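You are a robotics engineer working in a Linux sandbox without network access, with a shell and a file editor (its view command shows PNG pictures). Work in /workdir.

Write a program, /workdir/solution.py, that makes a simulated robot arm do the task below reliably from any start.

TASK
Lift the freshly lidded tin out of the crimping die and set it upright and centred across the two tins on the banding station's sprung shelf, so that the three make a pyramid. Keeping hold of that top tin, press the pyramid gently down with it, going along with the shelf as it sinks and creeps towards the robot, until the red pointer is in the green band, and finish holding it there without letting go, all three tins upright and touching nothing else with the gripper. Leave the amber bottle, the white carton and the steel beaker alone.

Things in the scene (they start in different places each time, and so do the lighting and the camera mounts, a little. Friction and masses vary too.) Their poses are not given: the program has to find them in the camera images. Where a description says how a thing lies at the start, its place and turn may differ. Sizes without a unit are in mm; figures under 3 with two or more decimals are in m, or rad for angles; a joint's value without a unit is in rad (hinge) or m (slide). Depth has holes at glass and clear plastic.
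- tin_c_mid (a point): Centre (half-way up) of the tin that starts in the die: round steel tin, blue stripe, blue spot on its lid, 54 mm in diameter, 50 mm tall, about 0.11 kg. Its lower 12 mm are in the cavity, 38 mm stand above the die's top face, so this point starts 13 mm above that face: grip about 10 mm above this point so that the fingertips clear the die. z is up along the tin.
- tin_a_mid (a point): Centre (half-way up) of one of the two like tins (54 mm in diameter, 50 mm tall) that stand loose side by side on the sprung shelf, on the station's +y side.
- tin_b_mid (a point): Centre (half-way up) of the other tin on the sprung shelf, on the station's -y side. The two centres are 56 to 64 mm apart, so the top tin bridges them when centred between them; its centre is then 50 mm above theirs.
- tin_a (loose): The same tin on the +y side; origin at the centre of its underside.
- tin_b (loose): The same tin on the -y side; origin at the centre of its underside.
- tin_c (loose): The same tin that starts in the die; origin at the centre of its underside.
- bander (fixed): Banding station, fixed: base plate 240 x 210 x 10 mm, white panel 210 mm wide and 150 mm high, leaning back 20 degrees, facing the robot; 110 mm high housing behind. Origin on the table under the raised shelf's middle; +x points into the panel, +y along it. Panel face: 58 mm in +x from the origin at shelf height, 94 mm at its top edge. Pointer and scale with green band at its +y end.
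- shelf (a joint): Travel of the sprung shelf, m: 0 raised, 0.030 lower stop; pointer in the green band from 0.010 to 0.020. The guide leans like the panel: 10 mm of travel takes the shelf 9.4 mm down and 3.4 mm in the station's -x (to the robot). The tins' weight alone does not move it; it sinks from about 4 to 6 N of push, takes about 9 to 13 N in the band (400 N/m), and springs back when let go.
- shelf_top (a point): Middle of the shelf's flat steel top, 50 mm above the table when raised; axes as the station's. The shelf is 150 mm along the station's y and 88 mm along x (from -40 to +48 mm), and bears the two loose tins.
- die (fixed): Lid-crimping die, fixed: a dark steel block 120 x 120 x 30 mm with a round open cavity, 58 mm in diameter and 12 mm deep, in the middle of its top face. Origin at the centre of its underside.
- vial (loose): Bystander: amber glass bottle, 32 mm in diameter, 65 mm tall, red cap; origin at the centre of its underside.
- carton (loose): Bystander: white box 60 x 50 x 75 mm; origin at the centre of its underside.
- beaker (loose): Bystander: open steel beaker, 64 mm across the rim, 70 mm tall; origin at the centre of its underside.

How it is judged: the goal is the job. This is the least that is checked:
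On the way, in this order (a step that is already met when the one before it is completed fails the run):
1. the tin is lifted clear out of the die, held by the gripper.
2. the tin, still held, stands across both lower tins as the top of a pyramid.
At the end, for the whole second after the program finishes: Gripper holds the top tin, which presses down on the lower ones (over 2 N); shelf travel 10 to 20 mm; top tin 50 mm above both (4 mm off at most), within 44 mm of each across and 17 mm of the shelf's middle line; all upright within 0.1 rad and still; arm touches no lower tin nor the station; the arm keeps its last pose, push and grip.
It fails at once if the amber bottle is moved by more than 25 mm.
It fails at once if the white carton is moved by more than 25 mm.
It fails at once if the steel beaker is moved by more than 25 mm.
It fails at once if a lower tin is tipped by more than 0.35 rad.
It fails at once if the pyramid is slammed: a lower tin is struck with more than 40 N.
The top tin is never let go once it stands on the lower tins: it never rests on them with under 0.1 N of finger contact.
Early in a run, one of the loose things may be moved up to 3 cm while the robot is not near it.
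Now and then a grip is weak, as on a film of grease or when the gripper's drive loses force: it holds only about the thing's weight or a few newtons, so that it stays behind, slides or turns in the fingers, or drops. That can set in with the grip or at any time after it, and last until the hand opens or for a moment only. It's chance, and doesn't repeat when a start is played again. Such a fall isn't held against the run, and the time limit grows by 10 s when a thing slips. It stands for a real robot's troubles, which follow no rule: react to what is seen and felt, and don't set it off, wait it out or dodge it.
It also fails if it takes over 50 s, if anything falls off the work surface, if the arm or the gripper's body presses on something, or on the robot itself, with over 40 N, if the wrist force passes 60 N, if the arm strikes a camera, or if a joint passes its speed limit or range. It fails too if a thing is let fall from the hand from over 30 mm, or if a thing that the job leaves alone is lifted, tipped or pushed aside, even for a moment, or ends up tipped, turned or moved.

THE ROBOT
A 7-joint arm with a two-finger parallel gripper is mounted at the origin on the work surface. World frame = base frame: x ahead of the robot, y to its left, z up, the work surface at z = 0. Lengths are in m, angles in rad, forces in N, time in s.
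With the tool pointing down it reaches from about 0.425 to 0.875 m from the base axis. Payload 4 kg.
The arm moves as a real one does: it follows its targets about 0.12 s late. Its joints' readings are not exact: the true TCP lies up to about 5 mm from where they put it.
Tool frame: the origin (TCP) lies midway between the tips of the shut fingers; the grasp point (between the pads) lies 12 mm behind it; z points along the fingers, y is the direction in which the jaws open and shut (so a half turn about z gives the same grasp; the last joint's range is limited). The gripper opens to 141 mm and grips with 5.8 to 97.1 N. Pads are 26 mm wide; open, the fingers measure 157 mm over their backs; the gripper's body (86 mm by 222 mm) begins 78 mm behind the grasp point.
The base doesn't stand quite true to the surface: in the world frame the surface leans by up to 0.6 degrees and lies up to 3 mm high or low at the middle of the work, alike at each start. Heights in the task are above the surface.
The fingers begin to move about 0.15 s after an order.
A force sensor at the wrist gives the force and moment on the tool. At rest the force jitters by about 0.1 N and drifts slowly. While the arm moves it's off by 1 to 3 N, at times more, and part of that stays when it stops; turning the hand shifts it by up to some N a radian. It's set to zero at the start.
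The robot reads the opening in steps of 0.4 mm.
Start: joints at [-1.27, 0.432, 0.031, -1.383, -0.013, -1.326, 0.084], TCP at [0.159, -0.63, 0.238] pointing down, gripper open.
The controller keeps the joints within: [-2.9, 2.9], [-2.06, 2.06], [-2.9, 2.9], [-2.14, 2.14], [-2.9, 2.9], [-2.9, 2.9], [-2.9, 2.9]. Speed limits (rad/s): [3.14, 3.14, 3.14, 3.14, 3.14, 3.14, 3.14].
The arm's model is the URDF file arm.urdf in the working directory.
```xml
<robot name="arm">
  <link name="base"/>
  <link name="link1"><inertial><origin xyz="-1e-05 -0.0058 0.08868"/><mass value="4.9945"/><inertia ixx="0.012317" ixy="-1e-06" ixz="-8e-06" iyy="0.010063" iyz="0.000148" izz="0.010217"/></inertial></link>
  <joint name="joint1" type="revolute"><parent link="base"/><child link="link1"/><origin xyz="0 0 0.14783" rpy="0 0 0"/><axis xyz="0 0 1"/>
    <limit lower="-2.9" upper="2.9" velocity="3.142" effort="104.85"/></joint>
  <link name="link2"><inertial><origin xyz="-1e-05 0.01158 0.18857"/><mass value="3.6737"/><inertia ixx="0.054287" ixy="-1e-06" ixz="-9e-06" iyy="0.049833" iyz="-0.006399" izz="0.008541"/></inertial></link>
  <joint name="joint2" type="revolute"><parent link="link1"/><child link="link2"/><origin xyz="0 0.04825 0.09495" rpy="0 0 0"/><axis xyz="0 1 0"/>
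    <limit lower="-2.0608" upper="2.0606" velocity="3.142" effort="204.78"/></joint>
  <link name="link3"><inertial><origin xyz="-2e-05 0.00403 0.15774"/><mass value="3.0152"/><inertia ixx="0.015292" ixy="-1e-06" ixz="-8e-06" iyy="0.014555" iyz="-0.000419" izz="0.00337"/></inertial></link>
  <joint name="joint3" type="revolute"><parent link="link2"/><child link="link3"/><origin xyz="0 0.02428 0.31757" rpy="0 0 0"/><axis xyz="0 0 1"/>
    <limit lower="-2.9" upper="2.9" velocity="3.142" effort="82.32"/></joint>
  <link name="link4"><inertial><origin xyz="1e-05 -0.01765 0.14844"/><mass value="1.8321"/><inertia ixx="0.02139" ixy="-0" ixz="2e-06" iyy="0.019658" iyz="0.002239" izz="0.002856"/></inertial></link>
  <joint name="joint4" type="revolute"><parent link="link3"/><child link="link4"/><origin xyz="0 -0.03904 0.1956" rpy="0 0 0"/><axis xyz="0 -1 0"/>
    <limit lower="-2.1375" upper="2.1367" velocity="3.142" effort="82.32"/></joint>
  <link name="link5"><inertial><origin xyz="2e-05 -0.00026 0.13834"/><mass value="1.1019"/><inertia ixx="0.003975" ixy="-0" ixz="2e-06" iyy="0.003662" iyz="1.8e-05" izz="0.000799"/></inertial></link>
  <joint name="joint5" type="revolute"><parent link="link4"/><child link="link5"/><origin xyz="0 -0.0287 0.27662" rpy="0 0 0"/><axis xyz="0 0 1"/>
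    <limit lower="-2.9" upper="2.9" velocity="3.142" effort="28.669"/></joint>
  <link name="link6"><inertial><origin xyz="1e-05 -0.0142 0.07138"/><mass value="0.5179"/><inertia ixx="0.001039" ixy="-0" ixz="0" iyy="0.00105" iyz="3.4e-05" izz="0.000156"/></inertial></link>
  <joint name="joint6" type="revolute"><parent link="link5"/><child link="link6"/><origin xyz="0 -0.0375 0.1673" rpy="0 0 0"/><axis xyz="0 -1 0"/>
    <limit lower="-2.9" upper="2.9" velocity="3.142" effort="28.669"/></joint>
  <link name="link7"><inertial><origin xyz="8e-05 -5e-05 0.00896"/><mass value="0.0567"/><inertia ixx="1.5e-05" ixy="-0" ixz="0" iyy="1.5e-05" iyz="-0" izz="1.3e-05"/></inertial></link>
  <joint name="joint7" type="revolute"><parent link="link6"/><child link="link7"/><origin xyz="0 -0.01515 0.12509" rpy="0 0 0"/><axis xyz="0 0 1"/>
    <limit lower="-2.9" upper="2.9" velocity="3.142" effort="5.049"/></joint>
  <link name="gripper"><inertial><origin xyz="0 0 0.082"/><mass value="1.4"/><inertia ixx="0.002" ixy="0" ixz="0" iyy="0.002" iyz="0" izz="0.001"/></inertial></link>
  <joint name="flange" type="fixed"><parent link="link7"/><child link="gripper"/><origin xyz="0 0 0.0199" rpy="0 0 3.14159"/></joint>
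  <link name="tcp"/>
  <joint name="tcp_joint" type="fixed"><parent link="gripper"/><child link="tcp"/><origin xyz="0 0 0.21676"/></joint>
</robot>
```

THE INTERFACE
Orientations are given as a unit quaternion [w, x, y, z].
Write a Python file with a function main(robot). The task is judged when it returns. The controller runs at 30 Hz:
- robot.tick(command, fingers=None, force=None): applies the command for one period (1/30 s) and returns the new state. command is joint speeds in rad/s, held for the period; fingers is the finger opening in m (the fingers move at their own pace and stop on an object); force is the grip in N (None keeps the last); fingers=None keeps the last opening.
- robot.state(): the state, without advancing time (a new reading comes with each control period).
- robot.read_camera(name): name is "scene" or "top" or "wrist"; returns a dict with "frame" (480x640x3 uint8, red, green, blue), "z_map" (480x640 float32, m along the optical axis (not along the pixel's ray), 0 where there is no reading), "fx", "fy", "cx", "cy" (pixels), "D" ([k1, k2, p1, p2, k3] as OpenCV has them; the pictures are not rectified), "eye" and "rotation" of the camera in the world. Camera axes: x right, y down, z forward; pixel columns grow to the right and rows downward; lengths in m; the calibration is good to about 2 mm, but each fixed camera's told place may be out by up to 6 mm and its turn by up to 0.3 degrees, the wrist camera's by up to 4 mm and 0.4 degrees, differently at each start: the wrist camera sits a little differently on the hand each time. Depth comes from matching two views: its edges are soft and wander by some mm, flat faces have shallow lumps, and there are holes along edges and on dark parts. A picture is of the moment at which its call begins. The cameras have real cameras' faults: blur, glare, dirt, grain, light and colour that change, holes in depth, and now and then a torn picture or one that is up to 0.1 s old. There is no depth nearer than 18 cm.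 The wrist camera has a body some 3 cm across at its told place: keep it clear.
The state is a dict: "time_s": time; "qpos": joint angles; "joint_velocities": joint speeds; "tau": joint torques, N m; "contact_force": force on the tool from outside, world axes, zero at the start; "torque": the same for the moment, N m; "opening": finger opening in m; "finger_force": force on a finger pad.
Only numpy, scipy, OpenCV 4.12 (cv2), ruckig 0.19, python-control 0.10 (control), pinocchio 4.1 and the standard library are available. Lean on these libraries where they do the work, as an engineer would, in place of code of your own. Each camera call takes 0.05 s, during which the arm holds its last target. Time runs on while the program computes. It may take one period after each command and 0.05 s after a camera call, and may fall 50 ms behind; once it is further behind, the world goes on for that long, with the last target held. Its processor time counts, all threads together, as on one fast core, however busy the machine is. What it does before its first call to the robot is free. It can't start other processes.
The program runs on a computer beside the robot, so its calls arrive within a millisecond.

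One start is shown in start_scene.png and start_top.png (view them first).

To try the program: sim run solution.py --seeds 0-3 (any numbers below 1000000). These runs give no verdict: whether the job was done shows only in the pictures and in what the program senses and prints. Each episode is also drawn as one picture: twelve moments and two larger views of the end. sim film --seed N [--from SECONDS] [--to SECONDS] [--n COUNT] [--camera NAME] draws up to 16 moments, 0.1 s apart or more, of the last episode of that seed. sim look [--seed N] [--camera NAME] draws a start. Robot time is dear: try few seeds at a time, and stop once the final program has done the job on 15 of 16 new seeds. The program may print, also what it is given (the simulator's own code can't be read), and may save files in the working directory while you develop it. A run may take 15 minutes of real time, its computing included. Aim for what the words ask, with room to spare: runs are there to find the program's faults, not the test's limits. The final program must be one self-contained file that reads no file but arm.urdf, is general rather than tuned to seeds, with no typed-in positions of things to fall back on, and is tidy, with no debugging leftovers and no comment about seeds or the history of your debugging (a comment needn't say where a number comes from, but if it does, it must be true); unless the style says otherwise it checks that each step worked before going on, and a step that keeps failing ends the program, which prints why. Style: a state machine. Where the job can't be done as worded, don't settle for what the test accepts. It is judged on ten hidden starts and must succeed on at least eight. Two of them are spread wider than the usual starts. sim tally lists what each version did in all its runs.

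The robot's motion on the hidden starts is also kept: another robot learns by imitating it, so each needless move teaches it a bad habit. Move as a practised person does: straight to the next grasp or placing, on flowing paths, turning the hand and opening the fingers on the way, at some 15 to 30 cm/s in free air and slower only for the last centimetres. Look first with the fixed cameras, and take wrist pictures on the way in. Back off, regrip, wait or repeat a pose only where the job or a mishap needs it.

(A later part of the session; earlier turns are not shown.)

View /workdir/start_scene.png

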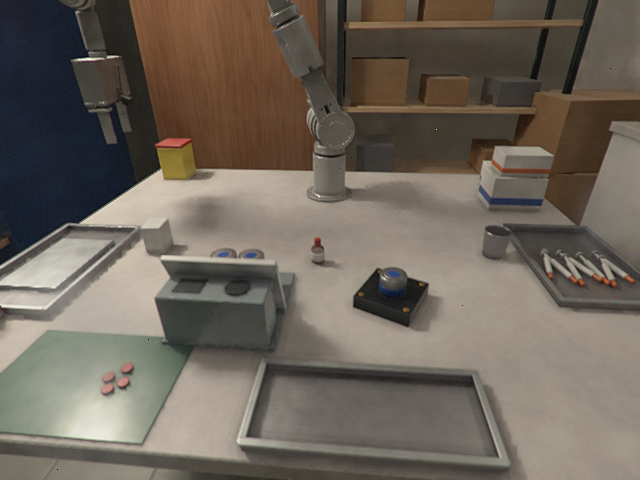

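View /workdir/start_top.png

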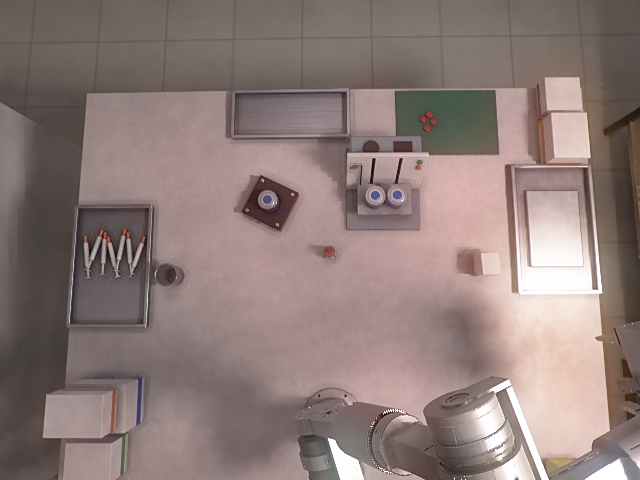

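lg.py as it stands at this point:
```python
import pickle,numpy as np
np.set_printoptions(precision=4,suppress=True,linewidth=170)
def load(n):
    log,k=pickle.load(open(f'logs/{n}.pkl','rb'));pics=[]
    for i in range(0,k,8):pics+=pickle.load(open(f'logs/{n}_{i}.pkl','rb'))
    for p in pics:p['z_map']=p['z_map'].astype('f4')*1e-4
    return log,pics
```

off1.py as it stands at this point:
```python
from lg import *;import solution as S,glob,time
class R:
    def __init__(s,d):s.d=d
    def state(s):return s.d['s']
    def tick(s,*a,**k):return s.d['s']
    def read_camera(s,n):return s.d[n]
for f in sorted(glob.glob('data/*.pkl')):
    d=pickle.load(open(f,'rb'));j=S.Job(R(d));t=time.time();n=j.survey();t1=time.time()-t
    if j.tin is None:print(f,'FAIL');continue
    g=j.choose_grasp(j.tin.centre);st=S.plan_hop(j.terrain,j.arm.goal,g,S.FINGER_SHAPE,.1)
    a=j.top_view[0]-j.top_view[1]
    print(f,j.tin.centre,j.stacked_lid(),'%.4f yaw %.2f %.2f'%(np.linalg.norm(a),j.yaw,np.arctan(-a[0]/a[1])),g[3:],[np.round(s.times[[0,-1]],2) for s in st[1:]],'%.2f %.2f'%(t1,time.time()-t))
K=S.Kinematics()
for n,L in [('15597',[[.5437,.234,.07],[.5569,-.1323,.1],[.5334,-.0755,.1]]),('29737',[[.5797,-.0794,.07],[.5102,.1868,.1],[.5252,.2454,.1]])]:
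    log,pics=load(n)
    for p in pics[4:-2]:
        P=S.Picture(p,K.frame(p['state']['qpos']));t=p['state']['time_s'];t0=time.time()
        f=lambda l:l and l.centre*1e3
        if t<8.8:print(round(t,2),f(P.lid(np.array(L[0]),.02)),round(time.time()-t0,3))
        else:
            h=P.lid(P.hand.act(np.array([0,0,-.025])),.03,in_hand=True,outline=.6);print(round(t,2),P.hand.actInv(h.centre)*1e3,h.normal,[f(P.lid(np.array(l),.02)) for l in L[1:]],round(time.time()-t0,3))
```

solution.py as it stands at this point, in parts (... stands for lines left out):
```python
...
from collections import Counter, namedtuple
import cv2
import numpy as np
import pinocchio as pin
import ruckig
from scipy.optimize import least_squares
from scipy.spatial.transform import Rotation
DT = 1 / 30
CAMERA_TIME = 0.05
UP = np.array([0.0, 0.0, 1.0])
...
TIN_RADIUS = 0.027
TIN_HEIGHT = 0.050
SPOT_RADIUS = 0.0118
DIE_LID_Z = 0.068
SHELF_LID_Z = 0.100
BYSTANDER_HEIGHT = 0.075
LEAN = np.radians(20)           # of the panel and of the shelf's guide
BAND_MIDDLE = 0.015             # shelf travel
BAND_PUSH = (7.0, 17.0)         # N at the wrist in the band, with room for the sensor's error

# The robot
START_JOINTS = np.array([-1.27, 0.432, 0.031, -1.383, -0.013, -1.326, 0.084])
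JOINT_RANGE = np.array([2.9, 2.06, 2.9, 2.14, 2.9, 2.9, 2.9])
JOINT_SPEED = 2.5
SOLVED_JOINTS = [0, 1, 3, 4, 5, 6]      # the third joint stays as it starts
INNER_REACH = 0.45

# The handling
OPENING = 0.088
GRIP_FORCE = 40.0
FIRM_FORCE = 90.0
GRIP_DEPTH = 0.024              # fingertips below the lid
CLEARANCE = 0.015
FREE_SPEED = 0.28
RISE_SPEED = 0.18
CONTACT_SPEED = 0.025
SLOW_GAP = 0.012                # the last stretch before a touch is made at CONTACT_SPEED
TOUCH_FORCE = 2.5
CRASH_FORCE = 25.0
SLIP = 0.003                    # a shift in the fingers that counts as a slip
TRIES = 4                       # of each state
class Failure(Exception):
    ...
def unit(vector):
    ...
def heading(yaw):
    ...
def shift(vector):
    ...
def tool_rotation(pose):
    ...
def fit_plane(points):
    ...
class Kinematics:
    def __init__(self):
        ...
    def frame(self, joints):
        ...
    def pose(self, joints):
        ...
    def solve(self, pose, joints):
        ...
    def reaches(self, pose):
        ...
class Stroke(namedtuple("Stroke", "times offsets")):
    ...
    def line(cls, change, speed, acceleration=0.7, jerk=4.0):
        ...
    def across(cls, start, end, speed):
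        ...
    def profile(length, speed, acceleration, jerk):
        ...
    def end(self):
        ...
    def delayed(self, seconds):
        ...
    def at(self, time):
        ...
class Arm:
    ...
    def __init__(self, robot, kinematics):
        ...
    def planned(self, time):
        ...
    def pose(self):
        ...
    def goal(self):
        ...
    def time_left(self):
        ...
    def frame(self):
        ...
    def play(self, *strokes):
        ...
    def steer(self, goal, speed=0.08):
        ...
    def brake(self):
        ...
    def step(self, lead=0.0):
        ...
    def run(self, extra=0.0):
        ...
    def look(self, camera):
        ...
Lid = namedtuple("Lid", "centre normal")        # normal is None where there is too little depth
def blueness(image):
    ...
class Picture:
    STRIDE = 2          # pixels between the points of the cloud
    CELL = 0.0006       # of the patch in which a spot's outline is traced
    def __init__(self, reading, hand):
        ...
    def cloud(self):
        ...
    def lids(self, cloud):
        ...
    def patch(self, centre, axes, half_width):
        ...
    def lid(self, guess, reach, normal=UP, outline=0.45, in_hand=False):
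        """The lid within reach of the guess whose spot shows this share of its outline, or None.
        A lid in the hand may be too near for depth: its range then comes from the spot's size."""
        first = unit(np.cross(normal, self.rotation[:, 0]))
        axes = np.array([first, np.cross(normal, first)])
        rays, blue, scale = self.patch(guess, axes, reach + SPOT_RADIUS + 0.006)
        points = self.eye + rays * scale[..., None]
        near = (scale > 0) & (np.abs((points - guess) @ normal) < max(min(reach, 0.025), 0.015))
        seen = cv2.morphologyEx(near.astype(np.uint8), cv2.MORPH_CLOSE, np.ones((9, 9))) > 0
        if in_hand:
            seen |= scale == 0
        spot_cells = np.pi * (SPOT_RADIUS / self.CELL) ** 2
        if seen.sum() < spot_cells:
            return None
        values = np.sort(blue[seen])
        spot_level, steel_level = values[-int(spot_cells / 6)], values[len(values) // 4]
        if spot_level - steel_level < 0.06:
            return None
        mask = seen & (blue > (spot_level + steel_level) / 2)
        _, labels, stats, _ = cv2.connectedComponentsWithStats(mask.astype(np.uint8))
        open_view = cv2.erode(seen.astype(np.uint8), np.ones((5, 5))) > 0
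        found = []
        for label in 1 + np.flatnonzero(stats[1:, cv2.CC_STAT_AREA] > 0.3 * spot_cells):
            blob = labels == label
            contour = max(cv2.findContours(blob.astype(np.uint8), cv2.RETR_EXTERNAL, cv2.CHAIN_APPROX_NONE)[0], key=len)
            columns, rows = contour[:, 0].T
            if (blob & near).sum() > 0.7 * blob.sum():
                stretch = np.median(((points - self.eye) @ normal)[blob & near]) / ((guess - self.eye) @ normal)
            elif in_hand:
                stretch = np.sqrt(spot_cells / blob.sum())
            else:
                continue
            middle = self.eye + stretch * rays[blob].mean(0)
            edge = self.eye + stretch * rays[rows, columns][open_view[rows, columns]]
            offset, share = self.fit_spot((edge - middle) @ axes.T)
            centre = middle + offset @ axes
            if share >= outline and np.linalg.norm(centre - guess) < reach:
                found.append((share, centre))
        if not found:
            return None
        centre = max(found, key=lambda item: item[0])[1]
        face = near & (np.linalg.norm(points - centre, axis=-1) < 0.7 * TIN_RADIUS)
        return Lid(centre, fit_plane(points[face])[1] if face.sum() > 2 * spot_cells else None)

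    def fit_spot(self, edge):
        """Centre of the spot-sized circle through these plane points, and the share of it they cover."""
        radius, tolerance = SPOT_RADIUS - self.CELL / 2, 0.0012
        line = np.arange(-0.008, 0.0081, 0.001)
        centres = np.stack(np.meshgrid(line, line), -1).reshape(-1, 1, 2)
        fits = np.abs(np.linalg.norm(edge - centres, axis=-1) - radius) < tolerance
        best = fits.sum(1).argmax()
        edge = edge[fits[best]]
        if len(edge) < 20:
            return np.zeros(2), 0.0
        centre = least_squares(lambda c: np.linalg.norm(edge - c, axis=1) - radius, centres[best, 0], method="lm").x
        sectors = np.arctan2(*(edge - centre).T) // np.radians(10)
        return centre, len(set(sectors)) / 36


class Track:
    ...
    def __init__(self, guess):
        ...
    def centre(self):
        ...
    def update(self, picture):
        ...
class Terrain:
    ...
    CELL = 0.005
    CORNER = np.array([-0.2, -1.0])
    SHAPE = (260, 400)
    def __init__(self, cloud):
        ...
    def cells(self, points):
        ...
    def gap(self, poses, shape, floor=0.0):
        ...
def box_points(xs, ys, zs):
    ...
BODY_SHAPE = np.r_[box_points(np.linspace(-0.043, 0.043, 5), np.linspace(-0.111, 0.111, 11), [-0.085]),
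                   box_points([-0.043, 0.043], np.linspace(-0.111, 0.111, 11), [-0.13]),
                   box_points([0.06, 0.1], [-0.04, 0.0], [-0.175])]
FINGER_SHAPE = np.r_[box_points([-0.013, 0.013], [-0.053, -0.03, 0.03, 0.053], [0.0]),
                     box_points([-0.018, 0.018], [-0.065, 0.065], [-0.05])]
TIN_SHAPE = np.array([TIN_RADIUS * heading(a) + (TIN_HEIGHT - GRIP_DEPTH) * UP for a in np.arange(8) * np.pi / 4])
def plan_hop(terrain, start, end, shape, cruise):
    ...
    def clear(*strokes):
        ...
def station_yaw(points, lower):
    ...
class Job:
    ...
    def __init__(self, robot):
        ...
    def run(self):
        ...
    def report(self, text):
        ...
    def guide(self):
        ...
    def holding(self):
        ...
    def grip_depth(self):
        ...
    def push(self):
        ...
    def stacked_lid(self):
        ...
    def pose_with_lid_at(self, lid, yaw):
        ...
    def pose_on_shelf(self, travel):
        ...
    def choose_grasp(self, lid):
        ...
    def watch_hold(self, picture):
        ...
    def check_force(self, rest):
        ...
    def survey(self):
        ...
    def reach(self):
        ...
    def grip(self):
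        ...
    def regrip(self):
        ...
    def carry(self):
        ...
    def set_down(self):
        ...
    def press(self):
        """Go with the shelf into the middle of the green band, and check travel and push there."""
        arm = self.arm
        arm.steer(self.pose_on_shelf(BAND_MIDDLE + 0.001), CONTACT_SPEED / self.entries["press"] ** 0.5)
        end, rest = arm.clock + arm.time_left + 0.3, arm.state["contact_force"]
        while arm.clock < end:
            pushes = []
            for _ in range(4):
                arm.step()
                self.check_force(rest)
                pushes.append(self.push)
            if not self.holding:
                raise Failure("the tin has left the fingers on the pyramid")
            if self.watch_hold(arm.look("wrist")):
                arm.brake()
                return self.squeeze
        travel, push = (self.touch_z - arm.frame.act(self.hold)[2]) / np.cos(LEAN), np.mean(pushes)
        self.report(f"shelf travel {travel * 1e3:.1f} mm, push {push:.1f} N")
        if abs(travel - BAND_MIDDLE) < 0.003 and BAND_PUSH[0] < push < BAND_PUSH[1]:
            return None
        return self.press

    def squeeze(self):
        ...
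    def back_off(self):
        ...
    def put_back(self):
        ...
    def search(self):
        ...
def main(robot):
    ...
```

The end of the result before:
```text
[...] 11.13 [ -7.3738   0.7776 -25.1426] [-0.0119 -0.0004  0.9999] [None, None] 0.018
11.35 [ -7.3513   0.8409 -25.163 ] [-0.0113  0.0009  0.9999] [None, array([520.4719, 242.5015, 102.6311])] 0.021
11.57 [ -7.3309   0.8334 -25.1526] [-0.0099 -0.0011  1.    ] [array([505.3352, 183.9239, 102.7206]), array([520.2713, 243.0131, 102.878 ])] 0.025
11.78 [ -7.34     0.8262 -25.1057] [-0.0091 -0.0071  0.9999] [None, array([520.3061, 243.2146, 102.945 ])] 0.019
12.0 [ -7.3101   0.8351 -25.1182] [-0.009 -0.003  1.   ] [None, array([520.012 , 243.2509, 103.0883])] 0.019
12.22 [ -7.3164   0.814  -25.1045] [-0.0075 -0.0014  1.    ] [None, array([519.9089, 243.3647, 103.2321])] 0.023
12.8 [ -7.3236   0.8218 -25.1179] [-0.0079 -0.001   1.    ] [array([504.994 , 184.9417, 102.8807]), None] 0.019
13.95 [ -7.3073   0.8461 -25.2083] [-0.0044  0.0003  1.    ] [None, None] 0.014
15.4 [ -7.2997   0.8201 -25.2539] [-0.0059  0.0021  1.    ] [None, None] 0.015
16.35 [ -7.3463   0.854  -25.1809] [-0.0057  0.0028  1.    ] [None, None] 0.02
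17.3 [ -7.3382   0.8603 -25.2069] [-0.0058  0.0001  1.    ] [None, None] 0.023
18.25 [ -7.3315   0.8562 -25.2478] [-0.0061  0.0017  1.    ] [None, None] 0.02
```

```bash
cd /workdir; python - <<'E'
s=open('solution.py').read()
s=s.replace("offset, share = self.fit_spot((edge - middle) @ axes.T)","pixel = np.linalg.norm(middle - self.eye) / self.matrix[0, 0]\n            offset, share = self.fit_spot((edge - middle) @ axes.T, max(0.0012, pixel))")
s=s.replace("def fit_spot(self, edge):","def fit_spot(self, edge, tolerance):").replace("radius, tolerance = SPOT_RADIUS - self.CELL / 2, 0.0012","radius = SPOT_RADIUS - self.CELL / 2")
s=s.replace("""        face = near & (np.linalg.norm(points - centre, axis=-1) < 0.7 * TIN_RADIUS)
        return Lid(centre, fit_plane(points[face])[1] if face.sum() > 2 * spot_cells else None)""","""        face = near & (np.linalg.norm(points - centre, axis=-1) < 1.5 * SPOT_RADIUS)
        return Lid(centre, fit_plane(points[face])[1] if face.sum() > 2 * spot_cells else None)""")
s=s.replace("GRIP_DEPTH = 0.024 ","GRIP_DEPTH = 0.023 ")
open('solution.py','w').write(s)
E
OMP_NUM_THREADS=1 python off1.py | head -20
python - <<'E'
from lg import *;import solution as S,glob,cv2
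rows=[]
for f in sorted(glob.glob('data/*.pkl')):
    P=S.Picture(pickle.load(open(f,'rb'))['top'],None);L=P.lids(P.cloud());r=[]
    for l in L[:3]:
        _,b,sc=P.patch(l,np.eye(3)[:2],.026);im=cv2.cvtColor(np.clip((b+.1)*500,0,255).astype('u1'),8);im=cv2.resize(im,(174,174));cv2.circle(im,(87,87),39,(0,0,255),1);r.append(im)
    rows.append(np.vstack(r+[np.zeros((174,174,3),'u1')]*(3-len(r))))
cv2.imwrite('m.png',np.hstack(rows))
E
```

View /workdir/m.png

```text
data/s15384.pkl [0.5323 0.1366 0.0671] [ 0.4774 -0.1294  0.1497] 0.0590 yaw -0.13 -0.13 [-0.1327  0.    ] [array([0.  , 3.97]), array([2.5 , 4.32])] 0.07 0.08
data/s15597.pkl [0.5424 0.2326 0.0672] [ 0.5452 -0.1039  0.1491] 0.0618 yaw 0.27 0.39 [0.2701 0.    ] [array([0.  , 4.41]), array([2.95, 4.76])] 0.06 0.07
data/s19121.pkl [0.5031 0.105  0.0696] [ 0.4982 -0.1218  0.151 ] 0.0583 yaw 0.15 0.24 [-0.1525  0.    ] [array([0.  , 3.79]), array([2.24, 4.04])] 0.06 0.07
data/s26061.pkl [ 0.5907 -0.2097  0.0697] [0.5829 0.1586 0.1491] 0.0607 yaw -0.27 -0.23 [-0.2728  0.    ] [array([0.  , 2.73]), array([1.28, 3.08])] 0.06 0.07
data/s29737.pkl [ 0.5794 -0.0793  0.0686] [0.5178 0.2156 0.1491] 0.0604 yaw -0.28 -0.24 [-0.2808  0.    ] [array([0.  , 3.05]), array([1.6, 3.4])] 0.06 0.08
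data/s35242.pkl [ 0.5583 -0.1374  0.0678] [0.4674 0.3248 0.15  ] 0.0582 yaw 0.17 0.12 [0.1745 0.    ] [array([0.  , 2.84]), array([1.38, 3.19])] 0.06 0.07
data/s60009.pkl [0.5771 0.1215 0.0675] [ 0.4337 -0.1423  0.1493] 0.0586 yaw 0.05 0.13 [0.0542 0.    ] [array([0.  , 3.97]), array([2.51, 4.32])] 0.06 0.07
data/s83369.pkl [ 0.5777 -0.147   0.0673] [0.584  0.1779 0.1505] 0.0617 yaw -0.23 -0.26 [-0.2324  0.    ] [array([0.  , 2.86]), array([1.4 , 3.21])] 0.06 0.07
data/s84018.pkl [0.4336 0.3072 0.0656] [ 0.4576 -0.0633  0.1495] 0.0590 yaw -0.15 -0.17 [-0.1512  0.    ] [array([0.  , 4.69]), array([3.21, 5.04])] 0.06 0.07
data/s84911.pkl [ 0.4197 -0.0506  0.069 ] [0.4796 0.2853 0.1499] 0.0604 yaw -0.27 -0.34 [-0.265  0.12 ] [array([0.  , 3.02]), array([1.57, 3.37])] 0.06 0.08
data/s86982.pkl [ 0.6752 -0.0822  0.0692] [0.4797 0.2389 0.1487] 0.0586 yaw -0.05 0.06 [-0.0532  0.    ] [array([0.  , 3.26]), array([1.81, 3.61])] 0.06 0.07
data/s91260.pkl [ 0.6757 -0.0443  0.0689] [0.496  0.1987 0.1505] 0.0605 yaw -0.28 -0.44 [-0.2752  0.    ] [array([0.  , 3.36]), array([1.91, 3.71])] 0.06 0.07
2.6 None 0.002
2.92 [549.9021 225.8468  73.6507] 0.008
3.23 [549.3938 225.9303  73.6356] 0.007
3.55 [548.9954 225.4956  73.3857] 0.008
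4.3 [548.7982 225.3933  73.2725] 0.008
4.55 [548.7835 225.377   73.2093] 0.008
4.8 [548.8131 225.3656  73.2768] 0.007
5.05 [548.8429 225.3416  73.209 ] 0.007
```

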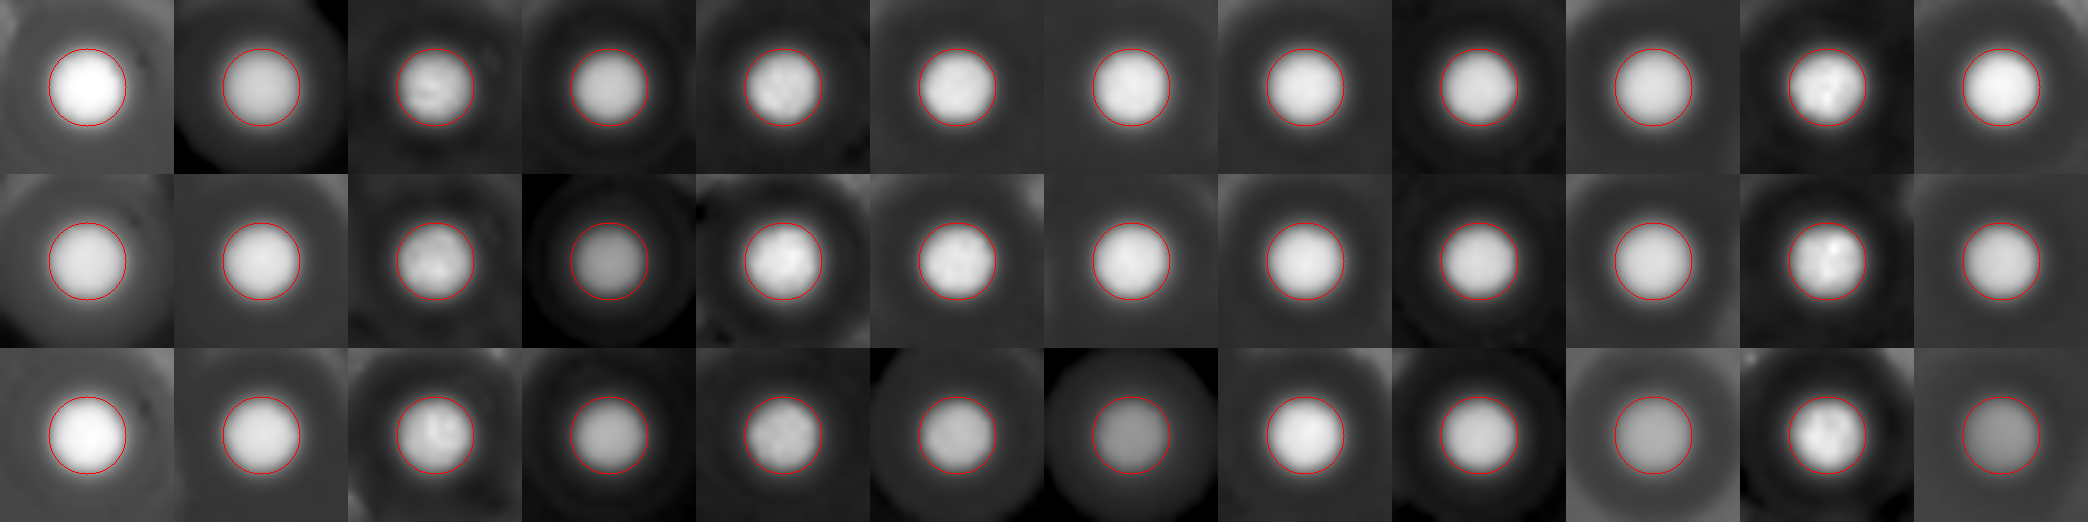

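```bash
cd /workdir; rm logs/15597* logs/29737* ; cat > go.sh <<'E'
#!/bin/bash
cat solution.py harness.txt $2 > t.py; sim run t.py --seeds $1 | grep -v drawn | sed 's/(forces smoothed.*limit)//'
E
chmod +x go.sh; ./go.sh 0-3; ls pics
```

```text
seed 0: ran (9.38 s)
  peaks : {'wrist_N': 10.19, 'joint_speed': 0.17}
  printed:
      0.0 s  survey
      0.0 s  reach
      3.8 s  grip
      4.2 s  carry
      6.3 s  set_down
      7.0 s  press
      8.0 s  shelf travel 13.9 mm, push 11.1 N
    Done: holding the pyramid down with the pointer in the green band.
    LOG 91260
seed 1: ran (10.52 s)
  peaks : {'wrist_N': 10.23, 'joint_speed': 0.19}
  printed:
      0.0 s  survey
      0.0 s  reach
      4.8 s  grip
      5.3 s  carry
      7.5 s  set_down
      8.1 s  press
      9.2 s  shelf travel 13.7 mm, push 11.2 N
    Done: holding the pyramid down with the pointer in the green band.
    LOG 15597
seed 2: ran (8.9 s)
  peaks : {'wrist_N': 9.88, 'joint_speed': 0.18}
  printed:
      0.0 s  survey
      0.0 s  reach
      3.4 s  grip
      3.9 s  carry
      6.0 s  set_down
      6.7 s  press
      7.5 s  shelf travel 13.9 mm, push 11.4 N
    Done: holding the pyramid down with the pointer in the green band.
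    LOG 29737
seed 3: ran (9.92 s)
  peaks : {'wrist_N': 10.28, 'joint_speed': 0.2}
  printed:
      0.0 s  survey
      0.0 s  reach
      4.4 s  grip
      4.8 s  carry
      6.9 s  set_down
      7.5 s  press
      8.6 s  shelf travel 14.3 mm, push 12.0 N
    Done: holding the pyramid down with the pointer in the green band.
    LOG 60009
4 run
film_20_1.png
film_20_2.png
film_22_1.png
film_22_2.png
film_26_0.png
film_26_1.png
film_26_2.png
film_26_3.png
```

View /workdir/pics/film_26_0.png

```bash
cd /workdir; cat > pl.py <<'E'
from lg import *;import solution as S,sys,matplotlib.pyplot as plt
K=S.Kinematics();ns=sys.argv[1:]
fig,ax=plt.subplots(5,len(ns),figsize=(max(12,6*len(ns)),13),squeeze=False)
for j,n in enumerate(ns):
    log,pics=load(n);t=np.array([l['time_s'] for l in log]);P=np.array([K.pose(l['qpos']) for l in log])
    ax[0,j].plot(t,np.linalg.norm(np.gradient(P[:,:3],t,axis=0),axis=1));ax[0,j].plot([p['state']['time_s'] for p in pics],[0]*len(pics),'r^')
    ax[1,j].plot(np.r_[0,np.cumsum(np.hypot(*np.diff(P[:,:2],axis=0).T))],P[:,2],'.-');ax[2,j].plot(t,[l['contact_force'] for l in log])
    ax[3,j].plot(t,[l['opening']*1e3 for l in log],t,[l['finger_force'] for l in log],t,P[:,2]*1e3);ax[4,j].plot(-P[:,1],P[:,0],'.-');ax[4,j].axis('equal')
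    for a in ax[:,j]:a.grid()
plt.tight_layout();plt.savefig('m.png',dpi=90)
E
python pl.py 91260 15597 60009
```

View /workdir/m.png

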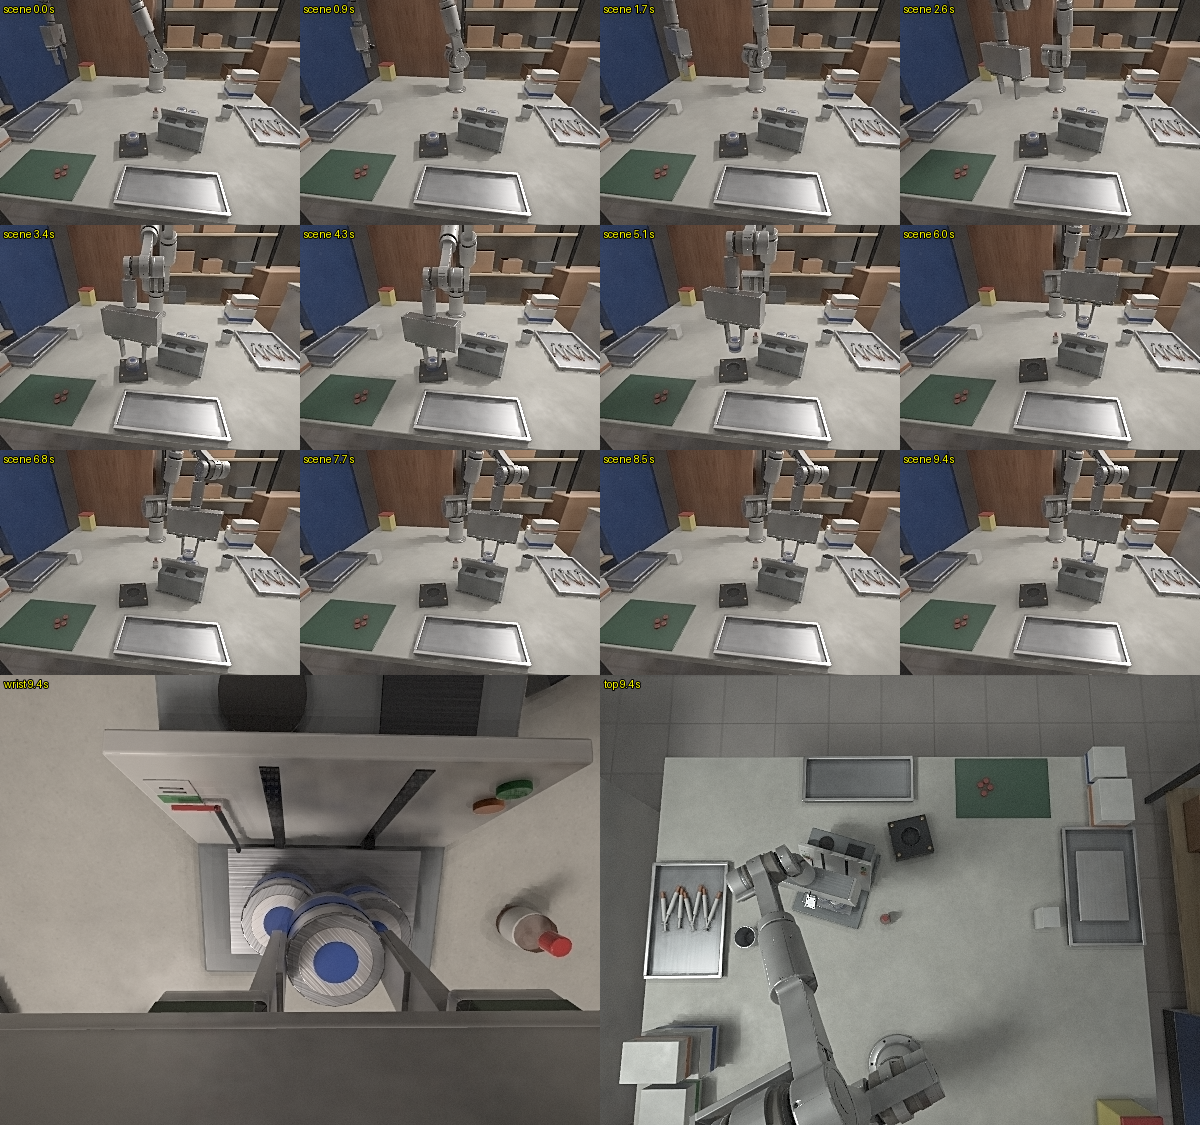

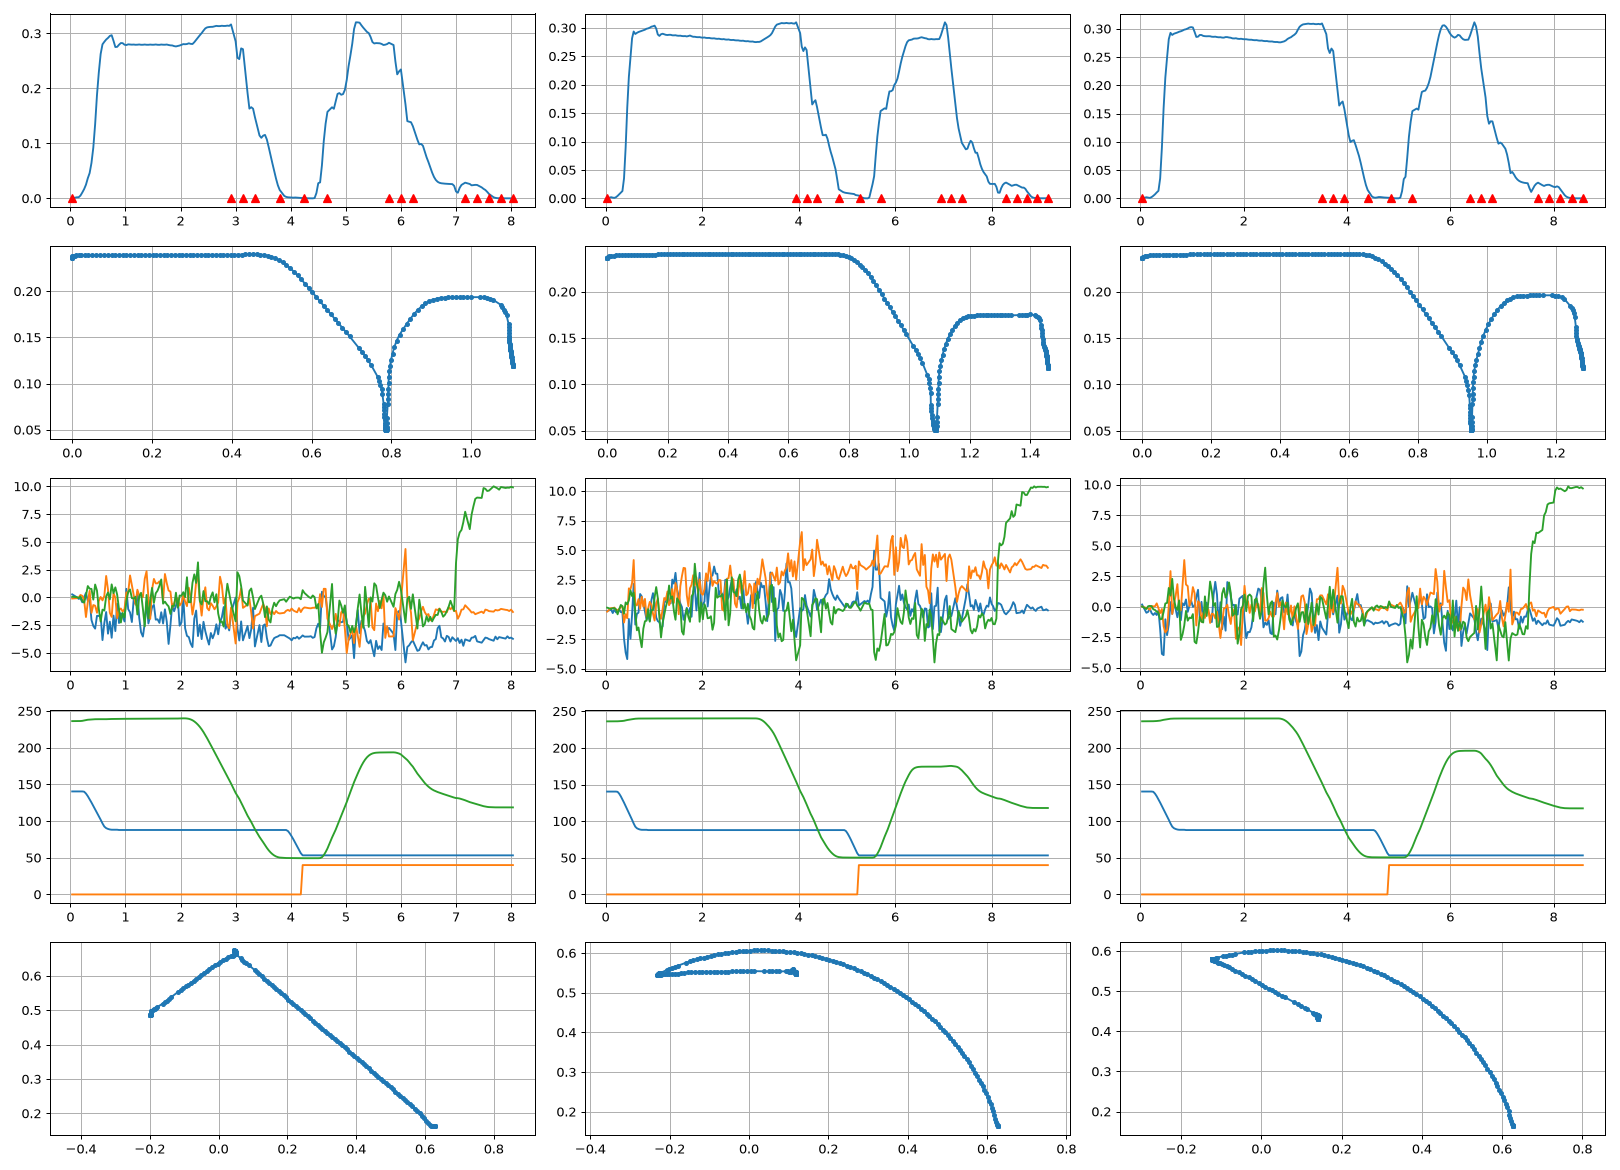

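```bash
cd /workdir; sed -i 's/self.pose_on_shelf(BAND_MIDDLE + 0.001)/self.pose_on_shelf(BAND_MIDDLE + ARM_GIVE)/; s/^JOINT_SPEED = 2.5/JOINT_SPEED = 2.5\nARM_GIVE = 0.002                # how far the arm yields to the push in the band/' solution.py; ./go.sh 4-11
cat > ptr.py <<'E'
from lg import *;import solution as S,sys,cv2
K=S.Kinematics();S.Picture.STRIDE=1
def pointer(p):
    P=S.Picture(p,K.frame(p['state']['qpos']));c=P.cloud()[:260,:320];im=cv2.GaussianBlur(p['frame'][:260,:320].astype('f4'),(0,0),.7);r,g,b=np.moveaxis(im/(im.sum(2,keepdims=True)+5),2,0)
    yaw=K.pose(p['state']['qpos'])[3];gd=-np.cos(S.LEAN)*S.UP-np.sin(S.LEAN)*S.heading(yaw);ok=np.isfinite(c[...,2])&(c[...,2]>.085)
    R=cv2.erode((r-g>.17).astype('u1'),np.ones((2,2)))>0;G=(g-r>.07)&(g-b>.05)
    if (R&ok).sum()<10 or (G&ok).sum()<10:return np.nan
    return (np.percentile(c[R&ok]@gd,25)-np.median(c[G&ok]@gd))*1e3
if __name__=='__main__':
  for n in sys.argv[1:]:
    log,pics=load(n);print(n,np.round([pointer(p) for p in pics[-5:]],1))
E
python ptr.py 91260 15597 60009 29737
```

```text
seed 4: ran (8.95 s)
  peaks : {'wrist_N': 10.52, 'joint_speed': 0.16}
  printed:
      0.0 s  survey
      0.0 s  reach
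      3.1 s  grip
      3.6 s  carry
      5.9 s  set_down
      6.6 s  press
      7.6 s  shelf travel 14.4 mm, push 11.8 N
    Done: holding the pyramid down with the pointer in the green band.
    LOG 26061
seed 5: ran (11.38 s)
  peaks : {'wrist_N': 10.6, 'joint_speed': 0.2}
  printed:
      0.0 s  survey
      0.0 s  reach
      3.8 s  the wrist camera does not find the tin
      3.8 s  search
      4.4 s  reach
      6.1 s  grip
      6.6 s  carry
      8.5 s  set_down
      9.2 s  press
     10.0 s  shelf travel 15.1 mm, push 11.3 N
    Done: holding the pyramid down with the pointer in the green band.
    LOG 15384
seed 6: ran (9.37 s)
  peaks : {'wrist_N': 10.39, 'joint_speed': 0.18}
  printed:
      0.0 s  survey
      0.0 s  reach
      3.7 s  grip
      4.2 s  carry
      6.5 s  set_down
      7.2 s  press
      8.0 s  shelf travel 14.8 mm, push 11.5 N
    Done: holding the pyramid down with the pointer in the green band.
    LOG 86982
seed 7: ran (12.63 s)
  peaks : {'wrist_N': 11.06, 'joint_speed': 0.22}
  printed:
      0.0 s  survey
      0.0 s  reach
      4.5 s  the wrist camera does not find the tin
      4.5 s  search
      5.1 s  reach
      6.8 s  grip
      7.3 s  carry
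      9.6 s  set_down
     10.2 s  press
     11.3 s  shelf travel 15.1 mm, push 12.4 N
    Done: holding the pyramid down with the pointer in the green band.
    LOG 84018
seed 8: ran (9.42 s)
  peaks : {'wrist_N': 10.89, 'joint_speed': 0.18}
  printed:
      0.0 s  survey
      0.0 s  reach
      3.2 s  grip
      3.7 s  carry
      6.4 s  set_down
      7.0 s  press
      8.1 s  shelf travel 14.5 mm, push 12.1 N
    Done: holding the pyramid down with the pointer in the green band.
    LOG 35242
seed 9: ran (11.17 s)
  peaks : {'wrist_N': 10.96, 'joint_speed': 0.33}
  printed:
      0.0 s  survey
      0.0 s  reach
      3.6 s  the wrist camera does not find the tin
      3.6 s  search
      4.2 s  reach
      6.0 s  grip
      6.4 s  carry
      8.2 s  set_down
      8.8 s  press
      9.8 s  shelf travel 14.8 mm, push 12.2 N
    Done: holding the pyramid down with the pointer in the green band.
    LOG 19121
seed 10: ran (8.95 s)
  peaks : {'wrist_N': 10.52, 'joint_speed': 0.17}
  printed:
      0.0 s  survey
      0.0 s  reach
      3.3 s  grip
      3.8 s  carry
      5.9 s  set_down
      6.6 s  press
      7.6 s  shelf travel 14.4 mm, push 12.1 N
    Done: holding the pyramid down with the pointer in the green band.
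    LOG 83369
seed 11: ran (10.8 s)
  peaks : {'wrist_N': 10.68, 'joint_speed': 0.2}
  printed:
      0.0 s  survey
      0.0 s  reach
      2.9 s  the wrist camera does not find the tin
      2.9 s  search
      3.4 s  reach
      5.1 s  grip
      5.6 s  carry
      7.8 s  set_down
      8.4 s  press
      9.4 s  shelf travel 14.7 mm, push 12.4 N
    Done: holding the pyramid down with the pointer in the green band.
    LOG 84911
8 run
91260 [-9.5 -4.8 -1.6 -0.8 -0.9]
15597 [nan nan  2. nan  1.]
60009 [ nan -4.8 -0.8  0.2  0.7]
29737 [ nan  nan -4.7 -1.4 -1.9]
```

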